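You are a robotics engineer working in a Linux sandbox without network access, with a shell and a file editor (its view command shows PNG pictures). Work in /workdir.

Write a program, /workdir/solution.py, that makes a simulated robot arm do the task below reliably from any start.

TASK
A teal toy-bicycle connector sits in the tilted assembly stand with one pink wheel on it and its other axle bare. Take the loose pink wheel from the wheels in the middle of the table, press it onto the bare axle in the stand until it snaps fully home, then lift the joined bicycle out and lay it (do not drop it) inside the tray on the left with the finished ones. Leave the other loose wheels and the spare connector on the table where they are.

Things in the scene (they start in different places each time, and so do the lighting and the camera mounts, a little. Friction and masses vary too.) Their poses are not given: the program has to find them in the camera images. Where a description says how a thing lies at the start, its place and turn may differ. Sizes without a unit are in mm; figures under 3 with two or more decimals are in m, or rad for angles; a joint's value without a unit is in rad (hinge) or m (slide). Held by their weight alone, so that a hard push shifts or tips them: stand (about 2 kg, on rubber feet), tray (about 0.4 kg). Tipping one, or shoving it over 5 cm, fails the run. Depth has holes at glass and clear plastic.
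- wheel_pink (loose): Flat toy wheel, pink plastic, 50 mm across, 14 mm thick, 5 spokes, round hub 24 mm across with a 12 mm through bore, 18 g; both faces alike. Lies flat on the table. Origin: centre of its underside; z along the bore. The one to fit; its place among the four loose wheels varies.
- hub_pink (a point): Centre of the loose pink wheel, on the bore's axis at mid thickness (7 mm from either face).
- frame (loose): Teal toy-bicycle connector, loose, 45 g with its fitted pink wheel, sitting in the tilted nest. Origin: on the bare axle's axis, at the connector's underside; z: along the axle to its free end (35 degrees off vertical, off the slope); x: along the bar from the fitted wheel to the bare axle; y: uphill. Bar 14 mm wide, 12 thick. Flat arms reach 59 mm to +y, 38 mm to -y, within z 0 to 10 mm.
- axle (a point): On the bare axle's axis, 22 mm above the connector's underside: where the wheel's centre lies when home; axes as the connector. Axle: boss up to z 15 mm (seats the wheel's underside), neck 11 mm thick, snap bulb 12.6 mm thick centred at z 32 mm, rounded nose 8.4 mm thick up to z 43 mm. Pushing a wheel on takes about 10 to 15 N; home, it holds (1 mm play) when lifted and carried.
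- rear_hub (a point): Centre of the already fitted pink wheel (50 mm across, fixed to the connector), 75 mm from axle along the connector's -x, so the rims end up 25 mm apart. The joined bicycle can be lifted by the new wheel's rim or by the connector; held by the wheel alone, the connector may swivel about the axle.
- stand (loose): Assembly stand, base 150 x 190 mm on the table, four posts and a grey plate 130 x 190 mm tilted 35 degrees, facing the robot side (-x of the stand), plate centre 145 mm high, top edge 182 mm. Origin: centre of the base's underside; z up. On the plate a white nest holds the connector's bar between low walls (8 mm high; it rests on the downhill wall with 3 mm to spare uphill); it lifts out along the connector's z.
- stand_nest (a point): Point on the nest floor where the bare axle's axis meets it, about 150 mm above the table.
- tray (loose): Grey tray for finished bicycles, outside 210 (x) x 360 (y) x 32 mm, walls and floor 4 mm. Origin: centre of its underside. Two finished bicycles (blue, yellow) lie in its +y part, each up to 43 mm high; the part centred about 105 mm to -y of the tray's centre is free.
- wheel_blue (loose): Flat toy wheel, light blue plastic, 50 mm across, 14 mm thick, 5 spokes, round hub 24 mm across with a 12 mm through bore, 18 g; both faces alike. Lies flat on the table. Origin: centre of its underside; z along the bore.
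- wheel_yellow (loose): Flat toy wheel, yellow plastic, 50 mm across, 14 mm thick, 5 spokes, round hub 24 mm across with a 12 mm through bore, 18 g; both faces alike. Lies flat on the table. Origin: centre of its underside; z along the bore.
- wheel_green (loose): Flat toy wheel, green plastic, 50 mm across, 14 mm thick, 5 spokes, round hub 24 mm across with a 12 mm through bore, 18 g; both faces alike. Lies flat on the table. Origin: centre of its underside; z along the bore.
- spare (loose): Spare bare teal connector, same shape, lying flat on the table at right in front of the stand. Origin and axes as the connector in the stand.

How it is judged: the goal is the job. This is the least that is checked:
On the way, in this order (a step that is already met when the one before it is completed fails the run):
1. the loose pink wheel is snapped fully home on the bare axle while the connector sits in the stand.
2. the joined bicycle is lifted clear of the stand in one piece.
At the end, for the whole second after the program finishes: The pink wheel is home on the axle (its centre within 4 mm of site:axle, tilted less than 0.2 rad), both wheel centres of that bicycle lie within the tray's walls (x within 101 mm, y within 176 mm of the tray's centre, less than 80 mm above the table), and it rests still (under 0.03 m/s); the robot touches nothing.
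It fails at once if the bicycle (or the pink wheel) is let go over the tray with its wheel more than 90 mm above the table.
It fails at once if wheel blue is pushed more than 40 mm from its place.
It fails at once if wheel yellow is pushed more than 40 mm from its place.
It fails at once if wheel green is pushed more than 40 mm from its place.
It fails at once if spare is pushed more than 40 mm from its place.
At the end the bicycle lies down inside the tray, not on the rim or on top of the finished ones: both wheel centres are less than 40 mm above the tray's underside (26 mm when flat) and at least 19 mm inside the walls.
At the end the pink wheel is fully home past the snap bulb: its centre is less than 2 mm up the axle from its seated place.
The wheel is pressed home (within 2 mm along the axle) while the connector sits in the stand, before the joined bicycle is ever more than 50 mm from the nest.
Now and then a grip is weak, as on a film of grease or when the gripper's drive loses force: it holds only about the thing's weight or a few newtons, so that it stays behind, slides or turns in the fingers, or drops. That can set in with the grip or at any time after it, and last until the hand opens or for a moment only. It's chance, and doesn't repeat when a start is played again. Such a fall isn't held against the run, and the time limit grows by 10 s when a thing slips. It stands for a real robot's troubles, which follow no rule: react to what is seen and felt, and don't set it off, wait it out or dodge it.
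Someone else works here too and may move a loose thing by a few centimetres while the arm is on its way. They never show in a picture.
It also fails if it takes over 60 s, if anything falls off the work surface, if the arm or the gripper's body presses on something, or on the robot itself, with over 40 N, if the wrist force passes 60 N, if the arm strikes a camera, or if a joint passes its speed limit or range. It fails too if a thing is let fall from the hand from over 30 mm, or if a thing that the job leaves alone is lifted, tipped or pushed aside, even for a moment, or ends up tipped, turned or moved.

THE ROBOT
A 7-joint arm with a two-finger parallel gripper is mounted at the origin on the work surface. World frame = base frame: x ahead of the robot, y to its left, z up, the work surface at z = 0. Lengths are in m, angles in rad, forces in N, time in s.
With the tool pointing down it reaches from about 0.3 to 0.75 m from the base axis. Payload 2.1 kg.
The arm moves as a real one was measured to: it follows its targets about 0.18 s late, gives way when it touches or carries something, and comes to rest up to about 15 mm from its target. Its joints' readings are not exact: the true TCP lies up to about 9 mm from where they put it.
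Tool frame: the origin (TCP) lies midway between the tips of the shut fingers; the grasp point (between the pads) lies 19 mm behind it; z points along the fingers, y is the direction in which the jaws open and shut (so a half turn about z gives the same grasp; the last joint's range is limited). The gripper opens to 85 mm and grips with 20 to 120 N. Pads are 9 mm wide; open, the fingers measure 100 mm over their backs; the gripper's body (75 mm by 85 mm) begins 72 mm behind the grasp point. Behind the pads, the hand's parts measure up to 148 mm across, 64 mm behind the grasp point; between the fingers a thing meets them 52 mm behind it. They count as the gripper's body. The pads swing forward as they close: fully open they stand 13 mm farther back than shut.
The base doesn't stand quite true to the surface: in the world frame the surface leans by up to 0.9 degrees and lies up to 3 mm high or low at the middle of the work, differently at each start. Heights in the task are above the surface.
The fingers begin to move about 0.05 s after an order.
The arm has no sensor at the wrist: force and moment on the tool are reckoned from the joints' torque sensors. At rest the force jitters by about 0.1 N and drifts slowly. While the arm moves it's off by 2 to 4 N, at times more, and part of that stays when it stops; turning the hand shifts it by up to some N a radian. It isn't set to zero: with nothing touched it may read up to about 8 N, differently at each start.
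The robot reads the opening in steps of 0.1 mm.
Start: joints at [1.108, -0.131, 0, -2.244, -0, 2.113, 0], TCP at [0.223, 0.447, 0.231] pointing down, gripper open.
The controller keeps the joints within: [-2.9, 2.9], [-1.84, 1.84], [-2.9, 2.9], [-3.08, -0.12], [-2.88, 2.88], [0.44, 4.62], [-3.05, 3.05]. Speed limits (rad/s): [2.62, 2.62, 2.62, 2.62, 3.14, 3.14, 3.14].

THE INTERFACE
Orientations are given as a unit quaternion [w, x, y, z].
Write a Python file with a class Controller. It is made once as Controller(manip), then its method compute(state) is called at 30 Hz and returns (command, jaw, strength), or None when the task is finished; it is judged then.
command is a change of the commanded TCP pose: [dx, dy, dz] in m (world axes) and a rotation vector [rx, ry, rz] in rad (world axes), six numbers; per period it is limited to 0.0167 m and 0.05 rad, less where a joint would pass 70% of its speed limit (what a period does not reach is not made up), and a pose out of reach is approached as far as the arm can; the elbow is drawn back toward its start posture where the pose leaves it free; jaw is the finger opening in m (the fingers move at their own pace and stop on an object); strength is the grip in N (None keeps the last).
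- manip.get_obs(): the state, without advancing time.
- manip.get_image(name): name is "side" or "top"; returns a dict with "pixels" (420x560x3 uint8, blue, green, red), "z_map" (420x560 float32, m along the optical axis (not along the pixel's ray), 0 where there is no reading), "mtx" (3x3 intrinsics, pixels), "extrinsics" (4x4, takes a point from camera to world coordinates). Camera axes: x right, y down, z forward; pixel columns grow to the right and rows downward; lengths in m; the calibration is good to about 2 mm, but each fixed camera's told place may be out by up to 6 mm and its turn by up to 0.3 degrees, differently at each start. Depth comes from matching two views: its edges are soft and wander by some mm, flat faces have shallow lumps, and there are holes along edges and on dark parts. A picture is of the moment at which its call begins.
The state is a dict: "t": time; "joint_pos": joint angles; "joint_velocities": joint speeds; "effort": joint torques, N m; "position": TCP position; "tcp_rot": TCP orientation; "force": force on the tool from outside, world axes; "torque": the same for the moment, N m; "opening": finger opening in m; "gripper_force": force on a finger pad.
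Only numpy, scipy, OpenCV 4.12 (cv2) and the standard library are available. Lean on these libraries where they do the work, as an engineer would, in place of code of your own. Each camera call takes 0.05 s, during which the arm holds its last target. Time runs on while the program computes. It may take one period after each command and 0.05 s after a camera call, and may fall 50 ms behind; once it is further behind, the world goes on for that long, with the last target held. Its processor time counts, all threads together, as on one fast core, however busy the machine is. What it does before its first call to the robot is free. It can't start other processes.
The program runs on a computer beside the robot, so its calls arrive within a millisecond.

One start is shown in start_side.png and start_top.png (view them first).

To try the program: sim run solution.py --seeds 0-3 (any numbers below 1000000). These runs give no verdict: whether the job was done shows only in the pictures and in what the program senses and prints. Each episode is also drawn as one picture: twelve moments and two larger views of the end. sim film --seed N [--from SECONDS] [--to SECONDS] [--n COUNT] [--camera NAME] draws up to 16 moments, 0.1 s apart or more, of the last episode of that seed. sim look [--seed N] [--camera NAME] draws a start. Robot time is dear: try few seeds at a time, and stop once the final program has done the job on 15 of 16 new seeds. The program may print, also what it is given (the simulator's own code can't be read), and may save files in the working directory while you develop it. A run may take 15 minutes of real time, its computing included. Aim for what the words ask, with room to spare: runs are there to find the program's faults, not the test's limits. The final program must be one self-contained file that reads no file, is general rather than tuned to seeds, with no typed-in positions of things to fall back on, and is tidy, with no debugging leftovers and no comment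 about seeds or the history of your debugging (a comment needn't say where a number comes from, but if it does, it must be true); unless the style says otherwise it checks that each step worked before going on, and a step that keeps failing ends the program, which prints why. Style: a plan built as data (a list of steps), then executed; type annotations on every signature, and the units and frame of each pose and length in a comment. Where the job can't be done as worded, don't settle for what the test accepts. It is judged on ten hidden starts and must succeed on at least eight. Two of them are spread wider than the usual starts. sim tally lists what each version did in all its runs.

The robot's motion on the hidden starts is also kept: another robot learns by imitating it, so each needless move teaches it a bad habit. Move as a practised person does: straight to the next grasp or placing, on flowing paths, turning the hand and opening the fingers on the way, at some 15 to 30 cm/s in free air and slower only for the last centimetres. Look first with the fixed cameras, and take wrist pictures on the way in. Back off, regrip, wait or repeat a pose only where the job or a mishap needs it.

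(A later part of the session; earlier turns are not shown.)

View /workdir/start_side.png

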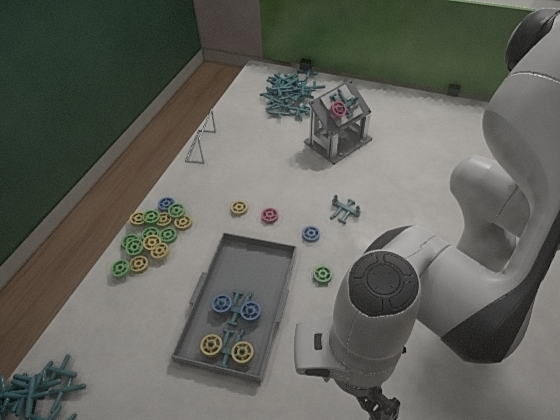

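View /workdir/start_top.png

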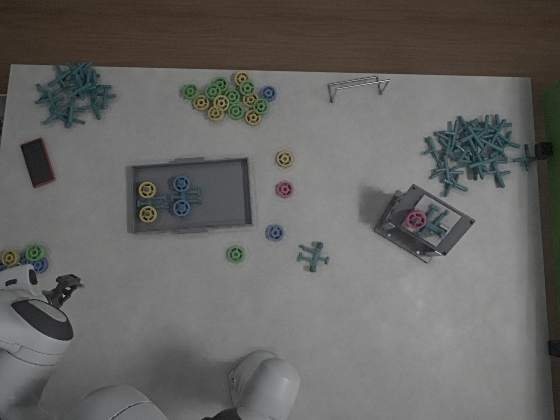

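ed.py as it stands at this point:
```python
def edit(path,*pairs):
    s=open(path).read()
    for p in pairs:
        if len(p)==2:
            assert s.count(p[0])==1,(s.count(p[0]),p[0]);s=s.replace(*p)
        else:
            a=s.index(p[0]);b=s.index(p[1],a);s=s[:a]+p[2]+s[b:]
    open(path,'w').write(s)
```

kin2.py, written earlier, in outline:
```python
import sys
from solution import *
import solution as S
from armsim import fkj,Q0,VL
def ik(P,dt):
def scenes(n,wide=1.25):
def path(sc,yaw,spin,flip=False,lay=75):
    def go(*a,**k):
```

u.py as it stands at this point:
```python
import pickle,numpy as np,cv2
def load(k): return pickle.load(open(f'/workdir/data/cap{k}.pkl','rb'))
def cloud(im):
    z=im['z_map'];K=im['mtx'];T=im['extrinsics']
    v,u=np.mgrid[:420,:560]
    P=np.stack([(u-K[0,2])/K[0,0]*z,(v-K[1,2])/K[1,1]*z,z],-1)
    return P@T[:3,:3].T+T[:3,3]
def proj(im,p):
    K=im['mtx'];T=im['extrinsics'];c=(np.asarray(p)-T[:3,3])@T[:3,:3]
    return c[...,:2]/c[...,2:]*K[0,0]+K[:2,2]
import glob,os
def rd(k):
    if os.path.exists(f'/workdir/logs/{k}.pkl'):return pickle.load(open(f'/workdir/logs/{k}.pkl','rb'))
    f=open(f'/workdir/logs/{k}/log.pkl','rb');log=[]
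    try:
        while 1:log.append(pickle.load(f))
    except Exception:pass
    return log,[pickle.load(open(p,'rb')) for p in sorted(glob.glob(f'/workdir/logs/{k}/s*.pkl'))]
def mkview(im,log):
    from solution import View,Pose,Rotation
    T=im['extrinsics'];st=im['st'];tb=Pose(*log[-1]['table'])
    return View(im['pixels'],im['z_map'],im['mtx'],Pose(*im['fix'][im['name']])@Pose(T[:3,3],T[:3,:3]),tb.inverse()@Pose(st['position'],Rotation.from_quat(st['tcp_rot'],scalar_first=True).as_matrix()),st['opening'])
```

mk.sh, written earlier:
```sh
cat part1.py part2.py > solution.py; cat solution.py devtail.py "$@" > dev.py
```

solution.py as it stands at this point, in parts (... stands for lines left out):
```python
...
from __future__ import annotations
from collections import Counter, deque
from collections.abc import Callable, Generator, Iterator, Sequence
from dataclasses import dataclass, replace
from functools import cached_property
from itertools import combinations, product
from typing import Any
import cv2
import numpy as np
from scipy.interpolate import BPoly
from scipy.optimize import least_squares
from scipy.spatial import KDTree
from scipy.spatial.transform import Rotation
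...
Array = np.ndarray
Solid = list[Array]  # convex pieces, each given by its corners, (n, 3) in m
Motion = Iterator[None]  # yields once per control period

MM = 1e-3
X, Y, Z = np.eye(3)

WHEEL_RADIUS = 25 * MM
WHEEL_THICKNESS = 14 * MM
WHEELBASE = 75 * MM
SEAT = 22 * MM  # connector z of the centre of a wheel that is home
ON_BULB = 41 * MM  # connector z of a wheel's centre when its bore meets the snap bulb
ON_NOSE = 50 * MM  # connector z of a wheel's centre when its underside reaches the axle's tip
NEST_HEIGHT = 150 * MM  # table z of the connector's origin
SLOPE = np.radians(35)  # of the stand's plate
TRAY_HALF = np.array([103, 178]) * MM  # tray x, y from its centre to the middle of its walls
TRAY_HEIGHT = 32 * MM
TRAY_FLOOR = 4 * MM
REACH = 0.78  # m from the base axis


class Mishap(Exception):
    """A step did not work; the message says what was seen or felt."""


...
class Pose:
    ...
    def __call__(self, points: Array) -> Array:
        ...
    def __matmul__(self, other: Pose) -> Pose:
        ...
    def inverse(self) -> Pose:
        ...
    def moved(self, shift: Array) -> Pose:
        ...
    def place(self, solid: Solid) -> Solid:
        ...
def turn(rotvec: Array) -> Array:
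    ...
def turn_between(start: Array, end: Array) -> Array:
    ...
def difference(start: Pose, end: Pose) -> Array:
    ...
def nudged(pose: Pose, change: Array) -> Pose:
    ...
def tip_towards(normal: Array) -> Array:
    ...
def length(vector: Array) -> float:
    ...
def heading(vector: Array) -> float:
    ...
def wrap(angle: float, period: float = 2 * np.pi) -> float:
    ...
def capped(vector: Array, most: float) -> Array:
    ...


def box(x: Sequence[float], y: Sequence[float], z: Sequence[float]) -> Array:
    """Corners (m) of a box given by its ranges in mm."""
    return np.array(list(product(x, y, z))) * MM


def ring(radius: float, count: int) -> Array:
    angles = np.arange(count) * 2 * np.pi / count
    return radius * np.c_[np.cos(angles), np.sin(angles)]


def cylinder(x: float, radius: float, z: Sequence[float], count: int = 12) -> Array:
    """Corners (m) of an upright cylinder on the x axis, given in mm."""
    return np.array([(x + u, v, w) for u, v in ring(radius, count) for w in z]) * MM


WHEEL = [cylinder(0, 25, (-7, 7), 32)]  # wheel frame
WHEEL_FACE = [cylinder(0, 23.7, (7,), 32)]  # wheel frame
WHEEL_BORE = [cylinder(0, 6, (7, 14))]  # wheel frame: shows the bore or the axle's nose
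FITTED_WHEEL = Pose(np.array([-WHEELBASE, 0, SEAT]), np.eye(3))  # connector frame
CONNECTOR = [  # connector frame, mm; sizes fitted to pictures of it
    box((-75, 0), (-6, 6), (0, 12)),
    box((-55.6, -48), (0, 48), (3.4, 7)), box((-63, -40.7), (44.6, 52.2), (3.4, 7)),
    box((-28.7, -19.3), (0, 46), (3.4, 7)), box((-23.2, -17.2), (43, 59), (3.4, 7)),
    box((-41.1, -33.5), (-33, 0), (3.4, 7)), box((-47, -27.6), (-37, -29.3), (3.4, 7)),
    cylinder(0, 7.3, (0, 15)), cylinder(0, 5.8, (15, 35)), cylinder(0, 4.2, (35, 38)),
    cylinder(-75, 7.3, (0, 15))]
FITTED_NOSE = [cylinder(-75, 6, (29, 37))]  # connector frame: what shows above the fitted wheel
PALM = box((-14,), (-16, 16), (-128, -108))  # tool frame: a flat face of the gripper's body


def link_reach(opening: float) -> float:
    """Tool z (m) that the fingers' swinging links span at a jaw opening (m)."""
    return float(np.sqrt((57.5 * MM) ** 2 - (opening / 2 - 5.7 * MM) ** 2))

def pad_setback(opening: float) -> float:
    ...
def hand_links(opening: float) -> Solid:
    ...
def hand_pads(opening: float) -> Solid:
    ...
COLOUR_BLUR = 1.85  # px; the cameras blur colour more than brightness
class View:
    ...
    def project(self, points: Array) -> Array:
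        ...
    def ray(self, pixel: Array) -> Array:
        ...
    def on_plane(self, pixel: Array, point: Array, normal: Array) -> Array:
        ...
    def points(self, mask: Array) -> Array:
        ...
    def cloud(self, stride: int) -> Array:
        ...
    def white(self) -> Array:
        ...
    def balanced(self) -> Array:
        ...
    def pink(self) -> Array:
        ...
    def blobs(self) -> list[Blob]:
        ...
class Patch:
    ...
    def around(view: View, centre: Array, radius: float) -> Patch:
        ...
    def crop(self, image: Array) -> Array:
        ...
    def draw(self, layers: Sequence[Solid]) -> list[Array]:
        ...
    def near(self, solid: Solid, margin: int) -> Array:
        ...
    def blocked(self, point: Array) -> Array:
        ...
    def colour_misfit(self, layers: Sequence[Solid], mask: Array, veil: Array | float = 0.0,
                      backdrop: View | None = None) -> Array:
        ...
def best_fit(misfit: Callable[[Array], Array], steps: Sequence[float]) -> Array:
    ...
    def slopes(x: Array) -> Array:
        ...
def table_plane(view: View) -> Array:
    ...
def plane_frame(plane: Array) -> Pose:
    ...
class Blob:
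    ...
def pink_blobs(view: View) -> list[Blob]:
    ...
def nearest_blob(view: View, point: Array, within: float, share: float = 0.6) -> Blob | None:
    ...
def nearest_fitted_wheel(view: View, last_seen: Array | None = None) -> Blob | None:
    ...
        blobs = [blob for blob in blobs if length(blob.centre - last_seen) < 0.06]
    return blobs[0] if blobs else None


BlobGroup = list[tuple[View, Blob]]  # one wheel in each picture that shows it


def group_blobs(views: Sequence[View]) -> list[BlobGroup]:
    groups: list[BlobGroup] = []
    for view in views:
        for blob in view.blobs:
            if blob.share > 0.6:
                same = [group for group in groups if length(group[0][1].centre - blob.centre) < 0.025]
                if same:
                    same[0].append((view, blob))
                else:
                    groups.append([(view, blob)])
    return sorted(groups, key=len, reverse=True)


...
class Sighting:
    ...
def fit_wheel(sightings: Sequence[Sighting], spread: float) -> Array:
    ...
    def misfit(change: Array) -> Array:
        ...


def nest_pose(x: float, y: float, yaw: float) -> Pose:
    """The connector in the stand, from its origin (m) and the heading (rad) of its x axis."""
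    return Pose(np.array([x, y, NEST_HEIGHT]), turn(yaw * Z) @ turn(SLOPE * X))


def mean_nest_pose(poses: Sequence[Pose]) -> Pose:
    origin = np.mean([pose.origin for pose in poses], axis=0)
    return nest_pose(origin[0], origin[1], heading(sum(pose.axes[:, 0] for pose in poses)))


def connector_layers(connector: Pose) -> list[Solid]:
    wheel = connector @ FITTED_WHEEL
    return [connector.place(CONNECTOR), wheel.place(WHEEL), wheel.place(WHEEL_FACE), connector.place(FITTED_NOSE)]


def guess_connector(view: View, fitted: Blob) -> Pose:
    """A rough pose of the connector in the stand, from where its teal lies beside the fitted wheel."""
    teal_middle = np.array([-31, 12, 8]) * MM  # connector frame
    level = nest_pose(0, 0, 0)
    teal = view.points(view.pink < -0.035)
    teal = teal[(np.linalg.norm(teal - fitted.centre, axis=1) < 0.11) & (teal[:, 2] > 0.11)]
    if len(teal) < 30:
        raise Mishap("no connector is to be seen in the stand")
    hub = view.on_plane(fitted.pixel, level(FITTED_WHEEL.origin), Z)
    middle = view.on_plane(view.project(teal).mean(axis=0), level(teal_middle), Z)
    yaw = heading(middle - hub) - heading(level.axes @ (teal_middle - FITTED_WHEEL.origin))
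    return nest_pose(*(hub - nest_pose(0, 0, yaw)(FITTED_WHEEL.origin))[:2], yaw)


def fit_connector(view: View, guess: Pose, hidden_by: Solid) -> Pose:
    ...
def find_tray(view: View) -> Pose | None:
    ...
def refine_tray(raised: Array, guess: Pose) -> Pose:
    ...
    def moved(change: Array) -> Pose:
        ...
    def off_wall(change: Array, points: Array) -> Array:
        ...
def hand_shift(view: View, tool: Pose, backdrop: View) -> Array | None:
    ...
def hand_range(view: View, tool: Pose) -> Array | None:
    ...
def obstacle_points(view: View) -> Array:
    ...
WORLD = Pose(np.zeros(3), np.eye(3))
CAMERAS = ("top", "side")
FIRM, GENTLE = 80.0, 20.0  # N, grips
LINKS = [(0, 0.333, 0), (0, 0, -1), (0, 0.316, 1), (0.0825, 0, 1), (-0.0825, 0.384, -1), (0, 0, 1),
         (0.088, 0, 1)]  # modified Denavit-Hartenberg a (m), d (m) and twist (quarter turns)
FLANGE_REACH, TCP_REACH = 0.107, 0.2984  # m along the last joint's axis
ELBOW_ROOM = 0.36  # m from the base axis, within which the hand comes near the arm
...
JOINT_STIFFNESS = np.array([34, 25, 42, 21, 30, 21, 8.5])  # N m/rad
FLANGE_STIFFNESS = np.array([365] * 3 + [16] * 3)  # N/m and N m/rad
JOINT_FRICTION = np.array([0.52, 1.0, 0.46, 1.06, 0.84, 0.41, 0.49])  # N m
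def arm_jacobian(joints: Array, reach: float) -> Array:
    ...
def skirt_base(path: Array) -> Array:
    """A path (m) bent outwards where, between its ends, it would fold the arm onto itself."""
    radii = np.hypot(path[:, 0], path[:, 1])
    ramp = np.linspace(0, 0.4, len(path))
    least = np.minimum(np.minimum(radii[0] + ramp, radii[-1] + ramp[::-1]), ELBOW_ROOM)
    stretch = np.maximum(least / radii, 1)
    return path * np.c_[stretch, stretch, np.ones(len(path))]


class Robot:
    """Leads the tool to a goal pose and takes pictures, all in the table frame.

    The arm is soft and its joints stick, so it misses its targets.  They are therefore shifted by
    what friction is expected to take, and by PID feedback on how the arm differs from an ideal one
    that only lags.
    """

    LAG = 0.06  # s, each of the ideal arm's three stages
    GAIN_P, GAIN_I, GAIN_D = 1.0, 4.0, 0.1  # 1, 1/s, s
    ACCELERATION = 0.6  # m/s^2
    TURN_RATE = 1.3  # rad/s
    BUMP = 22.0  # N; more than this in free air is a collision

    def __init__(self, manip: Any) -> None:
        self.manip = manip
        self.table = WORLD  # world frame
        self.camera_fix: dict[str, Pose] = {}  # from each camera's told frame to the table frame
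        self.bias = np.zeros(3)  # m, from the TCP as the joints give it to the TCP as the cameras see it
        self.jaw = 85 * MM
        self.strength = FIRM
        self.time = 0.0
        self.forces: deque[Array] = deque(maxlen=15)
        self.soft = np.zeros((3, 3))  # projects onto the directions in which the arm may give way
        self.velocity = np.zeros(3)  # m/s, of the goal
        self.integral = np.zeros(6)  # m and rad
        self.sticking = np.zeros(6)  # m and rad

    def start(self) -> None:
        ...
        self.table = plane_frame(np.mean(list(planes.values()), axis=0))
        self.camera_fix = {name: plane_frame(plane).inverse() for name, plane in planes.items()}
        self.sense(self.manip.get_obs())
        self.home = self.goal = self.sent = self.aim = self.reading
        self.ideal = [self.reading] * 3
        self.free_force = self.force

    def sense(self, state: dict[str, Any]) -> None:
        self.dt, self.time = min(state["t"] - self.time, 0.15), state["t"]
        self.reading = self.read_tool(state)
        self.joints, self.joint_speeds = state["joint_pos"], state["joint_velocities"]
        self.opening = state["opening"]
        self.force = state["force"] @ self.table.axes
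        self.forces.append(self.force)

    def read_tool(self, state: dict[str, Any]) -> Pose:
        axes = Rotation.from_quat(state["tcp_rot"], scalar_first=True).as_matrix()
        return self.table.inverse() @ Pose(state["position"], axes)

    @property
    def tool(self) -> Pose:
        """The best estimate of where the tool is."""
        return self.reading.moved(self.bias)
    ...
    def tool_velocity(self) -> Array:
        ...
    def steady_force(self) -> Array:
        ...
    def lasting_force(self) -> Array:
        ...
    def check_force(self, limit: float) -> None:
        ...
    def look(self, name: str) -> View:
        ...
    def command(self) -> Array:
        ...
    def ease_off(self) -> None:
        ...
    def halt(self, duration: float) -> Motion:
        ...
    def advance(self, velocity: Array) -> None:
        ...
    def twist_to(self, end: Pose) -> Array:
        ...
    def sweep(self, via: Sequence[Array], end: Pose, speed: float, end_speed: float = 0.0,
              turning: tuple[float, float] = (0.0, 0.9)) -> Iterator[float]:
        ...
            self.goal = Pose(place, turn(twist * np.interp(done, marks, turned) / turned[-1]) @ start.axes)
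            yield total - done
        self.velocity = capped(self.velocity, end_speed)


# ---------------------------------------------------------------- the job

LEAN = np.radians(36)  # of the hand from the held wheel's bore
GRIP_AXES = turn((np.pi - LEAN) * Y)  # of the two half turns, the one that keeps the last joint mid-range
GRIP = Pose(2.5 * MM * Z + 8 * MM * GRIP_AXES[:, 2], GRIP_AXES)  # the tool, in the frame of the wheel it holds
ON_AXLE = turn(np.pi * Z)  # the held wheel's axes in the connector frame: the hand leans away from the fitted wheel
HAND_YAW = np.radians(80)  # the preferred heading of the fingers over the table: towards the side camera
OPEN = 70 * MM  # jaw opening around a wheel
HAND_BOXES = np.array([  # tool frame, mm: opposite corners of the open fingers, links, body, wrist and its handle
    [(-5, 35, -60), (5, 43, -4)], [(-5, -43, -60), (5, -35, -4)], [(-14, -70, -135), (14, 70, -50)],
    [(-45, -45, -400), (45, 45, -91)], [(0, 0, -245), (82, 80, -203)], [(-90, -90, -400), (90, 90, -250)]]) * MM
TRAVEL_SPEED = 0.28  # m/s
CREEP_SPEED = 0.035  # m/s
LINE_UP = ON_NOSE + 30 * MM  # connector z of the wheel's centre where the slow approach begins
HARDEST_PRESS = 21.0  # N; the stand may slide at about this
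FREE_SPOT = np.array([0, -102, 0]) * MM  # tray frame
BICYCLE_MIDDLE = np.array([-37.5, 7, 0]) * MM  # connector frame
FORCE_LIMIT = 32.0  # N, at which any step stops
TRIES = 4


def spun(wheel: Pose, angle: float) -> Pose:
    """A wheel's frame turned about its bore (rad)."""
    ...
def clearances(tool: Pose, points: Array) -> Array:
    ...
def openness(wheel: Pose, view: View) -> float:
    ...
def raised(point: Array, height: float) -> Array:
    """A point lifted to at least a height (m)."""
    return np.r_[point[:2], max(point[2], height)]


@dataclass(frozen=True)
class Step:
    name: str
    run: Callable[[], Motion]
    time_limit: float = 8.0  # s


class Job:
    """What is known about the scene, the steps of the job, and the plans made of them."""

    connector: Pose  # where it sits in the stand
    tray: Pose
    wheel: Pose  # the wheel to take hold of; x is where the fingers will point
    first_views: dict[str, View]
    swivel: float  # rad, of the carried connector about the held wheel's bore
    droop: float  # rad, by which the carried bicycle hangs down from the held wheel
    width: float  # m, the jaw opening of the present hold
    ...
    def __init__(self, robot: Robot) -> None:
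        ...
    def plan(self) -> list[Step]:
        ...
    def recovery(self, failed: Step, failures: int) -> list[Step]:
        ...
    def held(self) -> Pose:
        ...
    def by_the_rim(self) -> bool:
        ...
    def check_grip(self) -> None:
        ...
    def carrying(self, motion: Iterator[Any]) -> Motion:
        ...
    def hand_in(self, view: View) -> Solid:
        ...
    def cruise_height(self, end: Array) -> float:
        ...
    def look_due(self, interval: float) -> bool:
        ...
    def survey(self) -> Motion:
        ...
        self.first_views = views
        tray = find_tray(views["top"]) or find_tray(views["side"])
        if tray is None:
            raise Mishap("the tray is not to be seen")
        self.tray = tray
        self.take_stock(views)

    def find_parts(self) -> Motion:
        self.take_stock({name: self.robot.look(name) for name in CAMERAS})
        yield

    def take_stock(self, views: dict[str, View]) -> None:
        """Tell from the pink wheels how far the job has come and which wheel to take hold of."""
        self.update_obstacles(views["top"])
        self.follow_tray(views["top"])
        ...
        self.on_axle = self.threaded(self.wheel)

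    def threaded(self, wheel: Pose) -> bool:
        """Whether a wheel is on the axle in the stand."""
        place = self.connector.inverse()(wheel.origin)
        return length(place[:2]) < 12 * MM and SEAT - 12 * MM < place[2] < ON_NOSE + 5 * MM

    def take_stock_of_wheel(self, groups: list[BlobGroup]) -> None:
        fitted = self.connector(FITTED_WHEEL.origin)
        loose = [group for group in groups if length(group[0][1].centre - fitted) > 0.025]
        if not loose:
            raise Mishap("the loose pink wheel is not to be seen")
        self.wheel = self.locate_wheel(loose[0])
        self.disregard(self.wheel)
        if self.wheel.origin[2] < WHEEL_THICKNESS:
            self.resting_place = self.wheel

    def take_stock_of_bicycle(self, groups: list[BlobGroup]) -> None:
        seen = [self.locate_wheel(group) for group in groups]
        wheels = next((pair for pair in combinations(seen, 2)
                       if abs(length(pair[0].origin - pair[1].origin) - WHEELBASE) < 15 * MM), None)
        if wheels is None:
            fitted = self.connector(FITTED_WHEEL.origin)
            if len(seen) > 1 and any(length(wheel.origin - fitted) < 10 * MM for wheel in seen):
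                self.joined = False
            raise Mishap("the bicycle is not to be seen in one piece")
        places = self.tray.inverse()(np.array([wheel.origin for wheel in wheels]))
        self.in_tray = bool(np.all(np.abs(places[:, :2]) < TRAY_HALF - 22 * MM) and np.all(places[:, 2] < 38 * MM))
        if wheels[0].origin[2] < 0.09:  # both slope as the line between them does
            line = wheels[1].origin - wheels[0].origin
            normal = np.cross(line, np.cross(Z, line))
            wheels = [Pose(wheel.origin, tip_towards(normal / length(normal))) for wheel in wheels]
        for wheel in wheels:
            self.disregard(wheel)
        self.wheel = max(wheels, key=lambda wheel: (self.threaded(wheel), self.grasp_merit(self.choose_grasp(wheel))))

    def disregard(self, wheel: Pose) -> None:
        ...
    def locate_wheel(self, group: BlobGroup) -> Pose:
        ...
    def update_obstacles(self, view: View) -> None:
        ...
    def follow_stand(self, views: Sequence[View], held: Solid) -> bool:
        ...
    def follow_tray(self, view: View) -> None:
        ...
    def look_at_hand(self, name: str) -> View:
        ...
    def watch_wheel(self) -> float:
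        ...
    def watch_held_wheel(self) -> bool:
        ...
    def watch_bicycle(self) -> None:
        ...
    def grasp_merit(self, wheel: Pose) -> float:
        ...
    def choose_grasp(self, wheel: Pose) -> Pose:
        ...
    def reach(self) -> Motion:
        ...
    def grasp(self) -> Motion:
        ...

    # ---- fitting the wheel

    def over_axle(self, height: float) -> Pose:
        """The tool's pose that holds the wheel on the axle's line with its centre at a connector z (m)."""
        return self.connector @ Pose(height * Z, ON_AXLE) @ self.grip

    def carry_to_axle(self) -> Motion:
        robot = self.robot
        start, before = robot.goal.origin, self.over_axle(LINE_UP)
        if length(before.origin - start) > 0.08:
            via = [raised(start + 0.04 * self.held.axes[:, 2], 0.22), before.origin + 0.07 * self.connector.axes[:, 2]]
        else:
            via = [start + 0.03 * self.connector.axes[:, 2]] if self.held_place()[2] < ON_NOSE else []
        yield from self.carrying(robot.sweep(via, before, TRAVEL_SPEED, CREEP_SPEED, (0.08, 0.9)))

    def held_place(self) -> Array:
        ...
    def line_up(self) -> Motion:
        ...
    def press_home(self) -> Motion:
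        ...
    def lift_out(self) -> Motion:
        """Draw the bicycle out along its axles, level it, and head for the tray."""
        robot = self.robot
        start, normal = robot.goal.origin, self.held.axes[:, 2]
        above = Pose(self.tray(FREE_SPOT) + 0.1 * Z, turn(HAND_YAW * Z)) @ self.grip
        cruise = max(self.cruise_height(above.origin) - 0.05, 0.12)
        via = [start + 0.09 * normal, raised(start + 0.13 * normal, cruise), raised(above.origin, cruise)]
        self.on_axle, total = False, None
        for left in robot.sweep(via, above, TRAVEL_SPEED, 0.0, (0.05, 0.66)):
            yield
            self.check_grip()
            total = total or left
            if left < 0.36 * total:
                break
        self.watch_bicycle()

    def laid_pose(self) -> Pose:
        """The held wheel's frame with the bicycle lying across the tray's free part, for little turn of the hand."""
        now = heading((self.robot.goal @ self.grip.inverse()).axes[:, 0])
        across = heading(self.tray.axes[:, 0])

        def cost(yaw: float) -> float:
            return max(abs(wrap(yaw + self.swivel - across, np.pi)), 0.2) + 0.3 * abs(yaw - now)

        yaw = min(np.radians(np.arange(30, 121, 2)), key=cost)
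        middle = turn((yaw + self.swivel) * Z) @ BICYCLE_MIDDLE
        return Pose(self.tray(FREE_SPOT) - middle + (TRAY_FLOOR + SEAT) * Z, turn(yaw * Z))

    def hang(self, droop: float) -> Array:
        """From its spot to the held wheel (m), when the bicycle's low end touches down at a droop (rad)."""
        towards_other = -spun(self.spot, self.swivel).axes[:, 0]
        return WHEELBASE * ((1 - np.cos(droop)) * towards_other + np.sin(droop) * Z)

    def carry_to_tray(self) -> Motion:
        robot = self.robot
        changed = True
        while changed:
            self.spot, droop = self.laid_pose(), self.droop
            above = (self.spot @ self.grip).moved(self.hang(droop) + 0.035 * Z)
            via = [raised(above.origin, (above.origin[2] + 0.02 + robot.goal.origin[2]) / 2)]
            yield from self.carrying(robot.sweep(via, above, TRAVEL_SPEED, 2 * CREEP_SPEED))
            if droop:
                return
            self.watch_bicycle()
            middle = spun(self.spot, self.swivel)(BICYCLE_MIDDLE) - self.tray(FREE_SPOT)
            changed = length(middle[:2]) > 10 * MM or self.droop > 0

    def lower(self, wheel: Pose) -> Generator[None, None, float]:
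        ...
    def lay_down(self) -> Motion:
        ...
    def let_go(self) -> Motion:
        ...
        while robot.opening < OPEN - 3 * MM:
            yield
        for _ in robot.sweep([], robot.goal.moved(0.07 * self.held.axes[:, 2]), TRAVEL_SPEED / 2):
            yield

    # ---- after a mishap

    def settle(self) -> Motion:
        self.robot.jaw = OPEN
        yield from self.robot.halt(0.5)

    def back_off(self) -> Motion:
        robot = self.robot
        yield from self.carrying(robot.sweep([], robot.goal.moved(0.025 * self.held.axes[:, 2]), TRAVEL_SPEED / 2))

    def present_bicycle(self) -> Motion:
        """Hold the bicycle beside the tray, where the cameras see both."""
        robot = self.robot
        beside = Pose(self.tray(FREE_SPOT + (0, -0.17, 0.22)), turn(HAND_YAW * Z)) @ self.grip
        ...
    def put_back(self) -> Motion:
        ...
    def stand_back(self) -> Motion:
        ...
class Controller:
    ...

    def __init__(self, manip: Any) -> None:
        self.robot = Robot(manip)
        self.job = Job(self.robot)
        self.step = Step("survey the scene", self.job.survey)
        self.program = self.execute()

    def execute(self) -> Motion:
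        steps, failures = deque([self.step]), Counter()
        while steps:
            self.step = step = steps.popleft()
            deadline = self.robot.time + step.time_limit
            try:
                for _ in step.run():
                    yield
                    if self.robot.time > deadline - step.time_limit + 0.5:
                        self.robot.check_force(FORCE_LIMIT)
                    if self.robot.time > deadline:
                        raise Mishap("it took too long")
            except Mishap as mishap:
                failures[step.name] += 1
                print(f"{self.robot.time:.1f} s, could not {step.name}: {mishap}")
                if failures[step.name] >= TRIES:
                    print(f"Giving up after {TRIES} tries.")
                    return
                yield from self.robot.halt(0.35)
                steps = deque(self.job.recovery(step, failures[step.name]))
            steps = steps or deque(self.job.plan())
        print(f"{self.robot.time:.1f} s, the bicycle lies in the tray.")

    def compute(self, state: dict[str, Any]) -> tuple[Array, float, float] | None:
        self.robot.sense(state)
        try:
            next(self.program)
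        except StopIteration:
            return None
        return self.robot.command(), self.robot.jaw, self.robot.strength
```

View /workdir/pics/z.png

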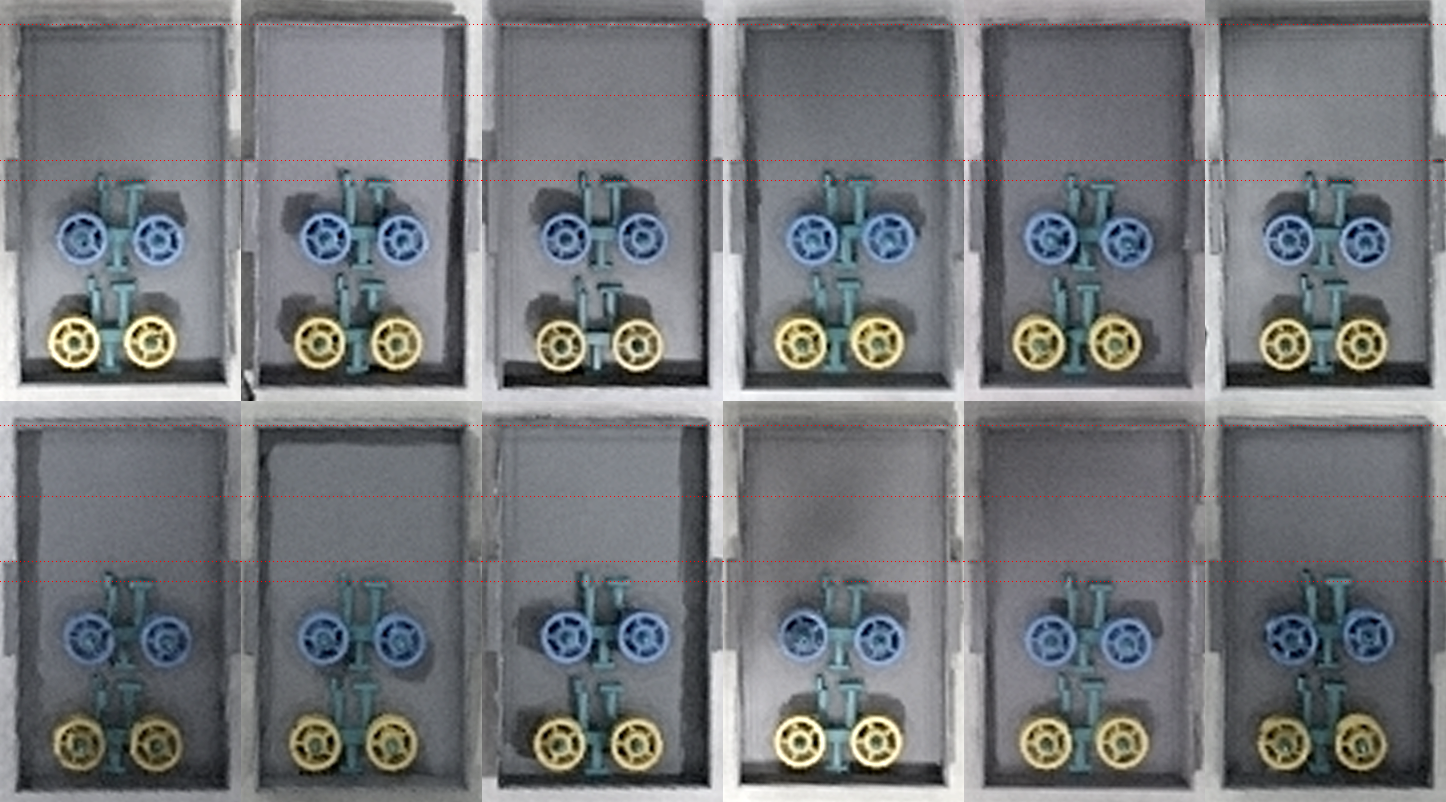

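```bash
cd /workdir && export OPENBLAS_NUM_THREADS=1 && python3 - <<'E'
from ed import edit
edit('part2.py',
("np.array([-37.5, 7, 0])","np.array([-37.5, 10, 0])"),
("    width: float","    middle: Array  # m, of the carried bicycle, in its connector's frame\n    width: float"),
("        self.on_axle, total = False, None\n","        self.middle = BICYCLE_MIDDLE * (1, self.on_axle, 1)  # if picked up elsewhere, its arms may point either way\n        self.on_axle, total = False, None\n"),
("Z) @ BICYCLE_MIDDLE","Z) @ self.middle"),("self.swivel)(BICYCLE_MIDDLE)","self.swivel)(self.middle)"),
("    name: str\n    run:","    \"\"\"One entry of a plan; running it raises Mishap if it does not work.\"\"\"\n\n    name: str\n    run:"),
("    def find_parts(self) -> Motion:\n","    def find_parts(self) -> Motion:\n        \"\"\"Look at the scene afresh; this also checks that the bicycle ends up in the tray.\"\"\"\n"),
("    def take_stock_of_wheel(self, groups: list[BlobGroup]) -> None:\n","    def take_stock_of_wheel(self, groups: list[BlobGroup]) -> None:\n        \"\"\"Locate the pink wheel that is not the fitted one.\"\"\"\n"),
("    def take_stock_of_bicycle(self, groups: list[BlobGroup]) -> None:\n","    def take_stock_of_bicycle(self, groups: list[BlobGroup]) -> None:\n        \"\"\"Locate both wheels of the joined bicycle, and see whether they lie in the tray.\"\"\"\n"),
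("    def carry_to_axle(self) -> Motion:\n","    def carry_to_axle(self) -> Motion:\n        \"\"\"Lift the wheel and bring it onto the axle's line, short of the nose.\"\"\"\n"),
("    def carry_to_tray(self) -> Motion:\n","    def carry_to_tray(self) -> Motion:\n        \"\"\"Bring the bicycle to just above the tray's free part, and correct if it has swung on the way.\"\"\"\n"),
("    def settle(self) -> Motion:\n","    def settle(self) -> Motion:\n        \"\"\"Open the empty hand while what fell comes to rest.\"\"\"\n"),
("    def back_off(self) -> Motion:\n","    def back_off(self) -> Motion:\n        \"\"\"Draw the held wheel back along its bore.\"\"\"\n"),
("    def execute(self) -> Motion:\n","    def execute(self) -> Motion:\n        \"\"\"Run the steps one by one, each under a limit on force and time.\"\"\"\n"),
("            deadline = self.robot.time + step.time_limit\n","            began = self.robot.time\n"),
("                    if self.robot.time > deadline - step.time_limit + 0.5:\n","                    if self.robot.time > began + 0.5:  # a step may begin by easing a contact\n"),
("self.robot.time > deadline:","self.robot.time > began + step.time_limit:"),
("    def compute(self, state: dict[str, Any]) -> tuple[Array, float, float] | None:\n","    def compute(self, state: dict[str, Any]) -> tuple[Array, float, float] | None:\n        \"\"\"The change of pose (m and rad, world axes), jaw opening (m) and grip (N), or None at the end.\"\"\"\n"),
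("    def sense(self, state: dict[str, Any]) -> None:\n","    def sense(self, state: dict[str, Any]) -> None:\n        \"\"\"Take in one period's readings.\"\"\"\n"),
("    def read_tool(self, state: dict[str, Any]) -> Pose:\n","    def read_tool(self, state: dict[str, Any]) -> Pose:\n        \"\"\"The tool's pose as the joints give it.\"\"\"\n"),
("        self.jaw = 85 * MM\n        self.strength = FIRM\n        self.time = 0.0\n        self.forces: deque[Array] = deque(maxlen=15)\n","        self.jaw = 85 * MM  # m, the opening asked for\n        self.strength = FIRM  # N\n        self.time = 0.0  # s\n        self.forces: deque[Array] = deque(maxlen=15)  # N, the latest readings\n"),
("    BUMP = 22.0  # N; more than this in free air is a collision\n","""    BUMP = 22.0  # N; more than this in free air is a collision

    home: Pose  # of the tool at the start
    goal: Pose  # where the tool should be, as the cameras see it
    sent: Pose  # the sum of the commands, as the joints would read it
    aim: Pose  # the same without the shifts for friction and feedback
    ideal: list[Pose]  # the stages by which the ideal arm follows the aim
    free_force: Array  # N, what the force reads with nothing touched
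"""),
("LINE_UP = ON_NOSE + 30 * MM  # connector z","LINE_UP = ON_NOSE + 30 * MM  # m, connector z"),
("OPEN = 70 * MM  # jaw","OPEN = 70 * MM  # m, jaw"),
("np.array([0, -102, 0]) * MM  # tray frame","np.array([0, -102, 0]) * MM  # m, tray frame: the middle of its free part"),
("* MM  # connector frame\nFORCE","* MM  # m, connector frame\nFORCE"),
("LEAN = np.radians(36)  # of","LEAN = np.radians(36)  # rad, of"),
("HAND_YAW = np.radians(80)  # the preferred","HAND_YAW = np.radians(80)  # rad, the preferred"),
("    tray: Pose\n","    tray: Pose  # the centre of its underside; the finished bicycles lie towards +y\n"),
("    first_views: dict[str, View]\n","    first_views: dict[str, View]  # from before the arm came\n"),
("TRIES = 4\n","TRIES = 4  # of any one step\n"),
)
edit('part1.py',
("WHEEL_RADIUS = 25 * MM\n","WHEEL_RADIUS = 25 * MM  # m\n"),("WHEEL_THICKNESS = 14 * MM\n","WHEEL_THICKNESS = 14 * MM  # m\n"),("WHEELBASE = 75 * MM\n","WHEELBASE = 75 * MM  # m, between the axles\n"),
("SEAT = 22 * MM  # connector","SEAT = 22 * MM  # m, connector"),("ON_BULB = 41 * MM  # connector","ON_BULB = 41 * MM  # m, connector"),("ON_NOSE = 50 * MM  # connector","ON_NOSE = 50 * MM  # m, connector"),
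("150 * MM  # table z","150 * MM  # m, table z"),("np.radians(35)  # of","np.radians(35)  # rad, of"),("* MM  # tray x, y","* MM  # m, tray x and y"),
("TRAY_HEIGHT = 32 * MM\n","TRAY_HEIGHT = 32 * MM  # m, table z of its rim\n"),("TRAY_FLOOR = 4 * MM\n","TRAY_FLOOR = 4 * MM  # m, table z\n"),
("def ring(radius: float, count: int) -> Array:\n","def ring(radius: float, count: int) -> Array:\n    \"\"\"Points on a circle about the origin, in the unit of its radius.\"\"\"\n"),
("def mean_nest_pose(poses: Sequence[Pose]) -> Pose:\n","def mean_nest_pose(poses: Sequence[Pose]) -> Pose:\n    \"\"\"The mean of several poses of the connector in the stand.\"\"\"\n"),
("def connector_layers(connector: Pose) -> list[Solid]:\n","def connector_layers(connector: Pose) -> list[Solid]:\n    \"\"\"The connector and its fitted wheel at a pose, as layers to draw from back to front.\"\"\"\n"),
("def group_blobs(views: Sequence[View]) -> list[BlobGroup]:\n","def group_blobs(views: Sequence[View]) -> list[BlobGroup]:\n    \"\"\"The mostly unhidden pink wheels, those that more cameras see first.\"\"\"\n"),
("WHEEL = [cylinder(0, 25, (-7, 7), 32)]  # wheel frame\nWHEEL_FACE = [cylinder(0, 23.7, (7,), 32)]  # wheel frame\nWHEEL_BORE = [cylinder(0, 6, (7, 14))]  # wheel frame:","WHEEL = [cylinder(0, 25, (-7, 7), 32)]  # wheel frame, mm\nWHEEL_FACE = [cylinder(0, 23.7, (7,), 32)]  # wheel frame, mm\nWHEEL_BORE = [cylinder(0, 6, (7, 14))]  # wheel frame, mm:"),
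("(29, 37))]  # connector frame:","(29, 37))]  # connector frame, mm:"),("(-128, -108))  # tool frame:","(-128, -108))  # tool frame, mm:"),
("np.eye(3))  # connector frame\nCONN","np.eye(3))  # connector frame, m\nCONN"),
("8]) * MM  # connector frame\n","8]) * MM  # m, connector frame\n"),
)
E
sh mk.sh; awk 'length>120{print FILENAME":"FNR": "length}' solution.py; cat > k7.py <<'E'
from kin2 import *
from u import load
import ast,re
exec(open('t8.py').read().split('for k')[0])
m=M(load(3));r=Robot(m);r.sense(m.get_obs());j=Job(r);list(j.survey());r.dt=1/15;j.width=r.opening=.046
j.watch_bicycle=lambda:None;j.middle=BICYCLE_MIDDLE;j.joined=True
def run(g,name):
    for i,_ in enumerate(g):
        r.reading=r.goal;r.time+=r.dt
        if i%6==0:print(name,j.tray.inverse()(j.held.origin)*1e3)
r.goal=r.reading=Pose(np.array([.5,-.3,.2]),turn(1.4*Z))@GRIP
run(j.put_back(),'put');run(j.present_bicycle(),'present');j.droop=1.3;j.swivel=np.pi
run(j.carry_to_tray(),'carry');run(j.lay_down(),'lay');print(j.tray.inverse()(spun(j.spot,j.swivel)(FITTED_WHEEL.origin))*1e3,r.strength)
src=open('solution.py').read();t=ast.parse(src)
for n in ast.walk(t):
    if isinstance(n,ast.FunctionDef):
        if n.returns is None or any(a.annotation is None and a.arg!='self' for a in n.args.args):print('unannotated',n.name)
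        if len(re.findall(r'\b'+n.name+r'\b',src))<2:print('unused',n.name)
for n in t.body:
    names=[a.asname or a.name for a in n.names] if isinstance(n,(ast.Import,ast.ImportFrom)) else [x.id for g in getattr(n,'targets',[]) for x in ast.walk(g) if isinstance(x,ast.Name)]
    for x in names:
        if len(re.findall(r'\b'+x+r'\b',src))<2:print('unused',x)
E
python3 k7.py | awk 'NR%2||/unused|unann/'; wc -l solution.py; sed -n '/# ---- taking hold/,$p' solution.py
```

```text
put [ -84.49 -748.23  202.66]
put [-105.29 -585.5   251.66]
put [-127.   -415.02  128.51]
put [-128.82 -400.88   28.33]
put [-128.82 -400.88    3.53]
present [-120.5  -392.47   72.22]
present [ -22.63 -294.55  207.13]
carry [   0.2  -269.38  219.52]
carry [   8.9  -116.29  173.53]
lay [ 10.93 -85.36 128.61]
lay [-12.82 -97.22  80.33]
lay [ -38.02 -109.81   37.  ]
lay [ -38.02 -109.81   19.84]
unused __call__
unused __matmul__
unused compute
unused annotations
1437 solution.py
    # ---- taking hold

    def grasp_merit(self, wheel: Pose) -> float:
        """How good it is to take a wheel with its frame so turned, reckoned as room (m) for the hand."""
        tool, local = wheel @ GRIP, wheel.inverse()(self.obstacles)
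        near = self.obstacles[(np.linalg.norm(local, axis=1) < 0.3) & (local[:, 2] > 0)]
        room = clearances(tool, near).min(initial=12 * MM)
        view = min(openness(wheel, self.first_views["side"]), 0.8)
        wrist = length(tool(-TCP_REACH * Z)[:2])
        strain = abs(wrist - np.clip(wrist, ELBOW_ROOM + 0.03, REACH - 0.06))
        detour = abs(wrap(heading(wheel.axes[:, 0]) - heading(wheel.origin)) - HAND_YAW)
        return room + 15 * MM * view - 0.5 * strain - 4 * MM * detour

    def choose_grasp(self, wheel: Pose) -> Pose:
        """A wheel's frame, turned about the bore to suit the hand."""
        if self.threaded(wheel):
            return Pose(wheel.origin, self.connector.axes @ ON_AXLE)
        wheel = Pose(wheel.origin, tip_towards(wheel.axes[:, 2]))
        angles = heading(wheel.origin) + np.radians(np.r_[-130:-29:20, 30:151:10])  # at 0 the last joint is at its end
        return max((spun(wheel, angle) for angle in angles), key=self.grasp_merit)

    def reach(self) -> Motion:
        """Bring the open hand to just above the wheel, heading there anew whenever that is moved."""
        robot = self.robot
        robot.jaw, robot.strength, self.grip = OPEN, FIRM, GRIP
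        moved = True
        while moved:
            self.wheel = self.choose_grasp(self.wheel)
            start, normal = robot.goal.origin, self.wheel.axes[:, 2]
            above = (self.wheel @ GRIP).moved(25 * MM * normal)
            cruise = self.cruise_height(above.origin)
            via = [raised(start, cruise)] if start[2] < cruise else []
            via += [raised(above.origin + 0.02 * normal, max(cruise, start[2]))]
            moved = False
            for left in robot.sweep(via, above, TRAVEL_SPEED, 1.5 * CREEP_SPEED, (0, 0.92)):
                yield
                if left < 0.12 and self.look_due(0.25) and self.watch_wheel() > 8 * MM:
                    moved = True
                    break

    def grasp(self) -> Motion:
        """Lower the fingers around the wheel and close them."""
        robot = self.robot
        normal = self.wheel.axes[:, 2]
        height, rest = (robot.goal.origin - (self.wheel @ GRIP).origin) @ normal, robot.steady_force
        while True:
            grasp = self.wheel @ GRIP
            miss = robot.tool.origin - grasp.origin
            if miss @ normal > 15 * MM:
                rest = robot.steady_force
            if length(miss) < 2.5 * MM:
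                break
            if (robot.force - rest) @ normal > 7:
                robot.ease_off()
                if miss @ normal > 5 * MM:
                    raise Mishap("a finger came down on something")
                robot.goal = robot.goal.moved(5 * MM * normal)
                break
            height = max(height - np.clip(5 * height, 0.02, 1.5 * CREEP_SPEED) * robot.dt, 0.0)
            robot.goal = grasp.moved(height * normal)
            yield
            if miss @ normal > 15 * MM and self.look_due(0.25) and self.watch_wheel() > 8 * MM:
                raise Mishap("the wheel has been moved")
        robot.jaw, robot.velocity = 0.0, np.zeros(3)
        yield from robot.halt(0.3)
        if not self.by_the_rim:
            raise Mishap("the fingers did not close on the wheel's rim")
        self.width = robot.opening
        self.aloft = not self.on_axle or self.joined

    # ---- fitting the wheel

    def over_axle(self, height: float) -> Pose:
        """The tool's pose that holds the wheel on the axle's line with its centre at a connector z (m)."""
        return self.connector @ Pose(height * Z, ON_AXLE) @ self.grip

    def carry_to_axle(self) -> Motion:
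        """Lift the wheel and bring it onto the axle's line, short of the nose."""
        robot = self.robot
        start, before = robot.goal.origin, self.over_axle(LINE_UP)
        if length(before.origin - start) > 0.08:
            via = [raised(start + 0.04 * self.held.axes[:, 2], 0.22), before.origin + 0.07 * self.connector.axes[:, 2]]
        else:
            via = [start + 0.03 * self.connector.axes[:, 2]] if self.held_place()[2] < ON_NOSE else []
        yield from self.carrying(robot.sweep(via, before, TRAVEL_SPEED, CREEP_SPEED, (0.08, 0.9)))

    def held_place(self) -> Array:
        """The held wheel's centre (m) in the connector frame."""
        return self.connector.inverse()(self.held.origin)

    def line_up(self) -> Motion:
        """Creep towards the axle's nose while the cameras bring the bore onto the axle's line."""
        robot = self.robot
        height, looks = LINE_UP, 0
        while True:
            place = self.held_place()
            lined_up = looks >= 2 and length(place[:2]) < 1.2 * MM
            if lined_up and place[2] < ON_NOSE + 10 * MM:
                return
            floor = ON_NOSE + (0 if lined_up else 4 * MM)
            height -= np.clip(4 * (height - floor), 0, CREEP_SPEED) * robot.dt
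            robot.goal = self.over_axle(height)
            yield
            self.check_grip()
            if looks < 2 and self.look_due(0.4):
                looks += 1
                if self.watch_held_wheel():
                    height, looks, robot.velocity = LINE_UP, 0, np.zeros(3)
                    yield from self.carrying(robot.sweep([], self.over_axle(height), TRAVEL_SPEED / 2))

    def press_home(self) -> Motion:
        """Push along the axle, giving way sideways, until the wheel has passed the bulb and stops on the boss."""
        robot = self.robot
        axis = self.connector.axes[:, 2]
        if self.on_axle:
            self.watch_held_wheel()
        rest, drag = robot.steady_force, 0.0
        try:
            while True:
                height, force = self.held_place()[2], robot.lasting_force - rest
                push = force @ axis
                sideways = force - push * axis
                threaded = height < ON_BULB + 3 * MM
                self.aloft = self.aloft and not threaded
                if height > SEAT + 5 * MM:
                    drag = max(drag, push)
                elif push > np.clip(drag + 5, 10, 18) and abs(robot.tool_velocity @ axis) < 6 * MM:
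                    break
                if push > HARDEST_PRESS:
                    break
                if push > 9 and not threaded:
                    raise Mishap("the wheel's face met the axle's nose")
                if height < SEAT - 8 * MM:
                    raise Mishap("the wheel slid in the fingers")
                robot.soft = np.eye(3) if threaded else np.outer(axis, axis)
                speed = np.interp(height, (SEAT + 3 * MM, SEAT + 12 * MM), (CREEP_SPEED / 2, CREEP_SPEED))
                robot.advance(-speed * axis + 2 * MM * (sideways - capped(sideways, 1.5)))
                yield
                self.check_grip()
        finally:
            robot.ease_off()
        yield from robot.halt(0.05)
        self.watch_held_wheel()
        robot.ease_off()
        if self.held_place()[2] > SEAT + 4 * MM:
            raise Mishap("the wheel stopped short of home")
        self.on_axle = self.joined = self.aloft = True

    # ---- delivering the bicycle

    def lift_out(self) -> Motion:
        """Draw the bicycle out along its axles, level it, and head for the tray."""
        robot = self.robot
        start, normal = robot.goal.origin, self.held.axes[:, 2]
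        above = Pose(self.tray(FREE_SPOT) + 0.1 * Z, turn(HAND_YAW * Z)) @ self.grip
        cruise = max(self.cruise_height(above.origin) - 0.05, 0.12)
        via = [start + 0.09 * normal, raised(start + 0.13 * normal, cruise), raised(above.origin, cruise)]
        self.middle = BICYCLE_MIDDLE * (1, self.on_axle, 1)  # if picked up elsewhere, its arms may point either way
        self.on_axle, total = False, None
        for left in robot.sweep(via, above, TRAVEL_SPEED, 0.0, (0.05, 0.66)):
            yield
            self.check_grip()
            total = total or left
            if left < 0.36 * total:
                break
        self.watch_bicycle()

    def laid_pose(self) -> Pose:
        """The held wheel's frame with the bicycle lying across the tray's free part, for little turn of the hand."""
        now = heading((self.robot.goal @ self.grip.inverse()).axes[:, 0])
        across = heading(self.tray.axes[:, 0])

        def cost(yaw: float) -> float:
            return max(abs(wrap(yaw + self.swivel - across, np.pi)), 0.2) + 0.3 * abs(yaw - now)

        yaw = min(np.radians(np.arange(30, 121, 2)), key=cost)
        middle = turn((yaw + self.swivel) * Z) @ self.middle
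        return Pose(self.tray(FREE_SPOT) - middle + (TRAY_FLOOR + SEAT) * Z, turn(yaw * Z))

    def hang(self, droop: float) -> Array:
        """From its spot to the held wheel (m), when the bicycle's low end touches down at a droop (rad)."""
        towards_other = -spun(self.spot, self.swivel).axes[:, 0]
        return WHEELBASE * ((1 - np.cos(droop)) * towards_other + np.sin(droop) * Z)

    def carry_to_tray(self) -> Motion:
        """Bring the bicycle to just above the tray's free part, and correct if it has swung on the way."""
        robot = self.robot
        changed = True
        while changed:
            self.spot, droop = self.laid_pose(), self.droop
            above = (self.spot @ self.grip).moved(self.hang(droop) + 0.035 * Z)
            via = [raised(above.origin, (above.origin[2] + 0.02 + robot.goal.origin[2]) / 2)]
            yield from self.carrying(robot.sweep(via, above, TRAVEL_SPEED, 2 * CREEP_SPEED))
            if droop:
                return
            self.watch_bicycle()
            middle = spun(self.spot, self.swivel)(self.middle) - self.tray(FREE_SPOT)
            changed = length(middle[:2]) > 10 * MM or self.droop > 0

    def lower(self, wheel: Pose) -> Generator[None, None, float]:
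        """Lower what is held until it touches down; return how far (m) above its expected pose the wheel then is."""
        robot = self.robot
        rest, floor = robot.steady_force, (wheel @ self.grip).origin[2]
        while True:
            height = self.held.origin[2] - wheel.origin[2]
            near = height < 10 * MM
            if (robot.force - rest)[2] > (3.5 if near else 7) or height < -8 * MM:
                robot.ease_off()
                return height
            rest = rest if near else robot.steady_force
            robot.soft = np.outer(Z, Z) * near
            robot.advance(-Z * np.clip(4 * (robot.goal.origin[2] - floor), CREEP_SPEED / 2, 2 * CREEP_SPEED))
            yield
            self.check_grip()

    def lay_down(self) -> Motion:
        """Set the bicycle on the tray's floor; one that hangs down is let turn in the fingers about its low end."""
        robot = self.robot
        if self.droop:
            robot.strength = GENTLE
            tool = self.spot @ self.grip
            via = [tool.origin + self.hang(share * self.droop) for share in (1.0, 0.6, 0.3)]
            yield from self.carrying(robot.sweep(via, tool.moved(15 * MM * Z), 2 * CREEP_SPEED, CREEP_SPEED))
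        height = yield from self.lower(self.spot)
        if height > (12 * MM if self.by_the_rim and not self.droop else 28 * MM):
            raise Mishap("it came down on something")
        self.aloft = False

    def let_go(self) -> Motion:
        """Open the hand and draw it back."""
        robot = self.robot
        robot.jaw, self.aloft = OPEN, False
        while robot.opening < OPEN - 3 * MM:
            yield
        for _ in robot.sweep([], robot.goal.moved(0.07 * self.held.axes[:, 2]), TRAVEL_SPEED / 2):
            yield

    # ---- after a mishap

    def settle(self) -> Motion:
        """Open the empty hand while what fell comes to rest."""
        self.robot.jaw = OPEN
        yield from self.robot.halt(0.5)

    def back_off(self) -> Motion:
        """Draw the held wheel back along its bore."""
        robot = self.robot
        yield from self.carrying(robot.sweep([], robot.goal.moved(0.025 * self.held.axes[:, 2]), TRAVEL_SPEED / 2))

    def present_bicycle(self) -> Motion:
        """Hold the bicycle beside the tray, where the cameras see both."""
        robot = self.robot
        beside = Pose(self.tray(FREE_SPOT + (0, -0.17, 0.22)), turn(HAND_YAW * Z)) @ self.grip
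        via = [raised(robot.goal.origin + 0.06 * self.held.axes[:, 2], self.cruise_height(beside.origin))]
        yield from self.carrying(robot.sweep(via, beside, TRAVEL_SPEED))
        self.watch_bicycle()

    def put_back(self) -> Motion:
        """Lay a wheel that sits badly in the hand where it was found, to take it again."""
        robot = self.robot
        wheel = self.choose_grasp(self.resting_place)
        above = (wheel @ self.grip).moved(0.04 * Z)
        cruise = self.cruise_height(above.origin)
        via = [robot.goal.origin + 0.08 * self.held.axes[:, 2], raised(above.origin + 0.02 * Z, cruise)]
        yield from self.carrying(robot.sweep(via, above, TRAVEL_SPEED, 2 * CREEP_SPEED))
        yield from self.lower(wheel)

    def stand_back(self) -> Motion:
        """Go to the start pose, where the arm hides nothing."""
        robot = self.robot
        for _ in robot.sweep([raised(robot.goal.origin, 0.3)], robot.home, TRAVEL_SPEED):
            yield


class Controller:
    """Works through the job's plan, and plans again after a mishap."""

    def __init__(self, manip: Any) -> None:
        self.robot = Robot(manip)
        self.job = Job(self.robot)
        self.step = Step("survey the scene", self.job.survey)
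        self.program = self.execute()

    def execute(self) -> Motion:
        """Run the steps one by one, each under a limit on force and time."""
        steps, failures = deque([self.step]), Counter()
        while steps:
            self.step = step = steps.popleft()
            began = self.robot.time
            try:
                for _ in step.run():
                    yield
                    if self.robot.time > began + 0.5:  # a step may begin by easing a contact
                        self.robot.check_force(FORCE_LIMIT)
                    if self.robot.time > began + step.time_limit:
                        raise Mishap("it took too long")
            except Mishap as mishap:
                failures[step.name] += 1
                print(f"{self.robot.time:.1f} s, could not {step.name}: {mishap}")
                if failures[step.name] >= TRIES:
                    print(f"Giving up after {TRIES} tries.")
                    return
                yield from self.robot.halt(0.35)
                steps = deque(self.job.recovery(step, failures[step.name]))
            steps = steps or deque(self.job.plan())
        print(f"{self.robot.time:.1f} s, the bicycle lies in the tray.")

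    def compute(self, state: dict[str, Any]) -> tuple[Array, float, float] | None:
        """The change of pose (m and rad, world axes), jaw opening (m) and grip (N), or None at the end."""
        self.robot.sense(state)
        try:
            next(self.program)
        except StopIteration:
            return None
        return self.robot.command(), self.robot.jaw, self.robot.strength
```

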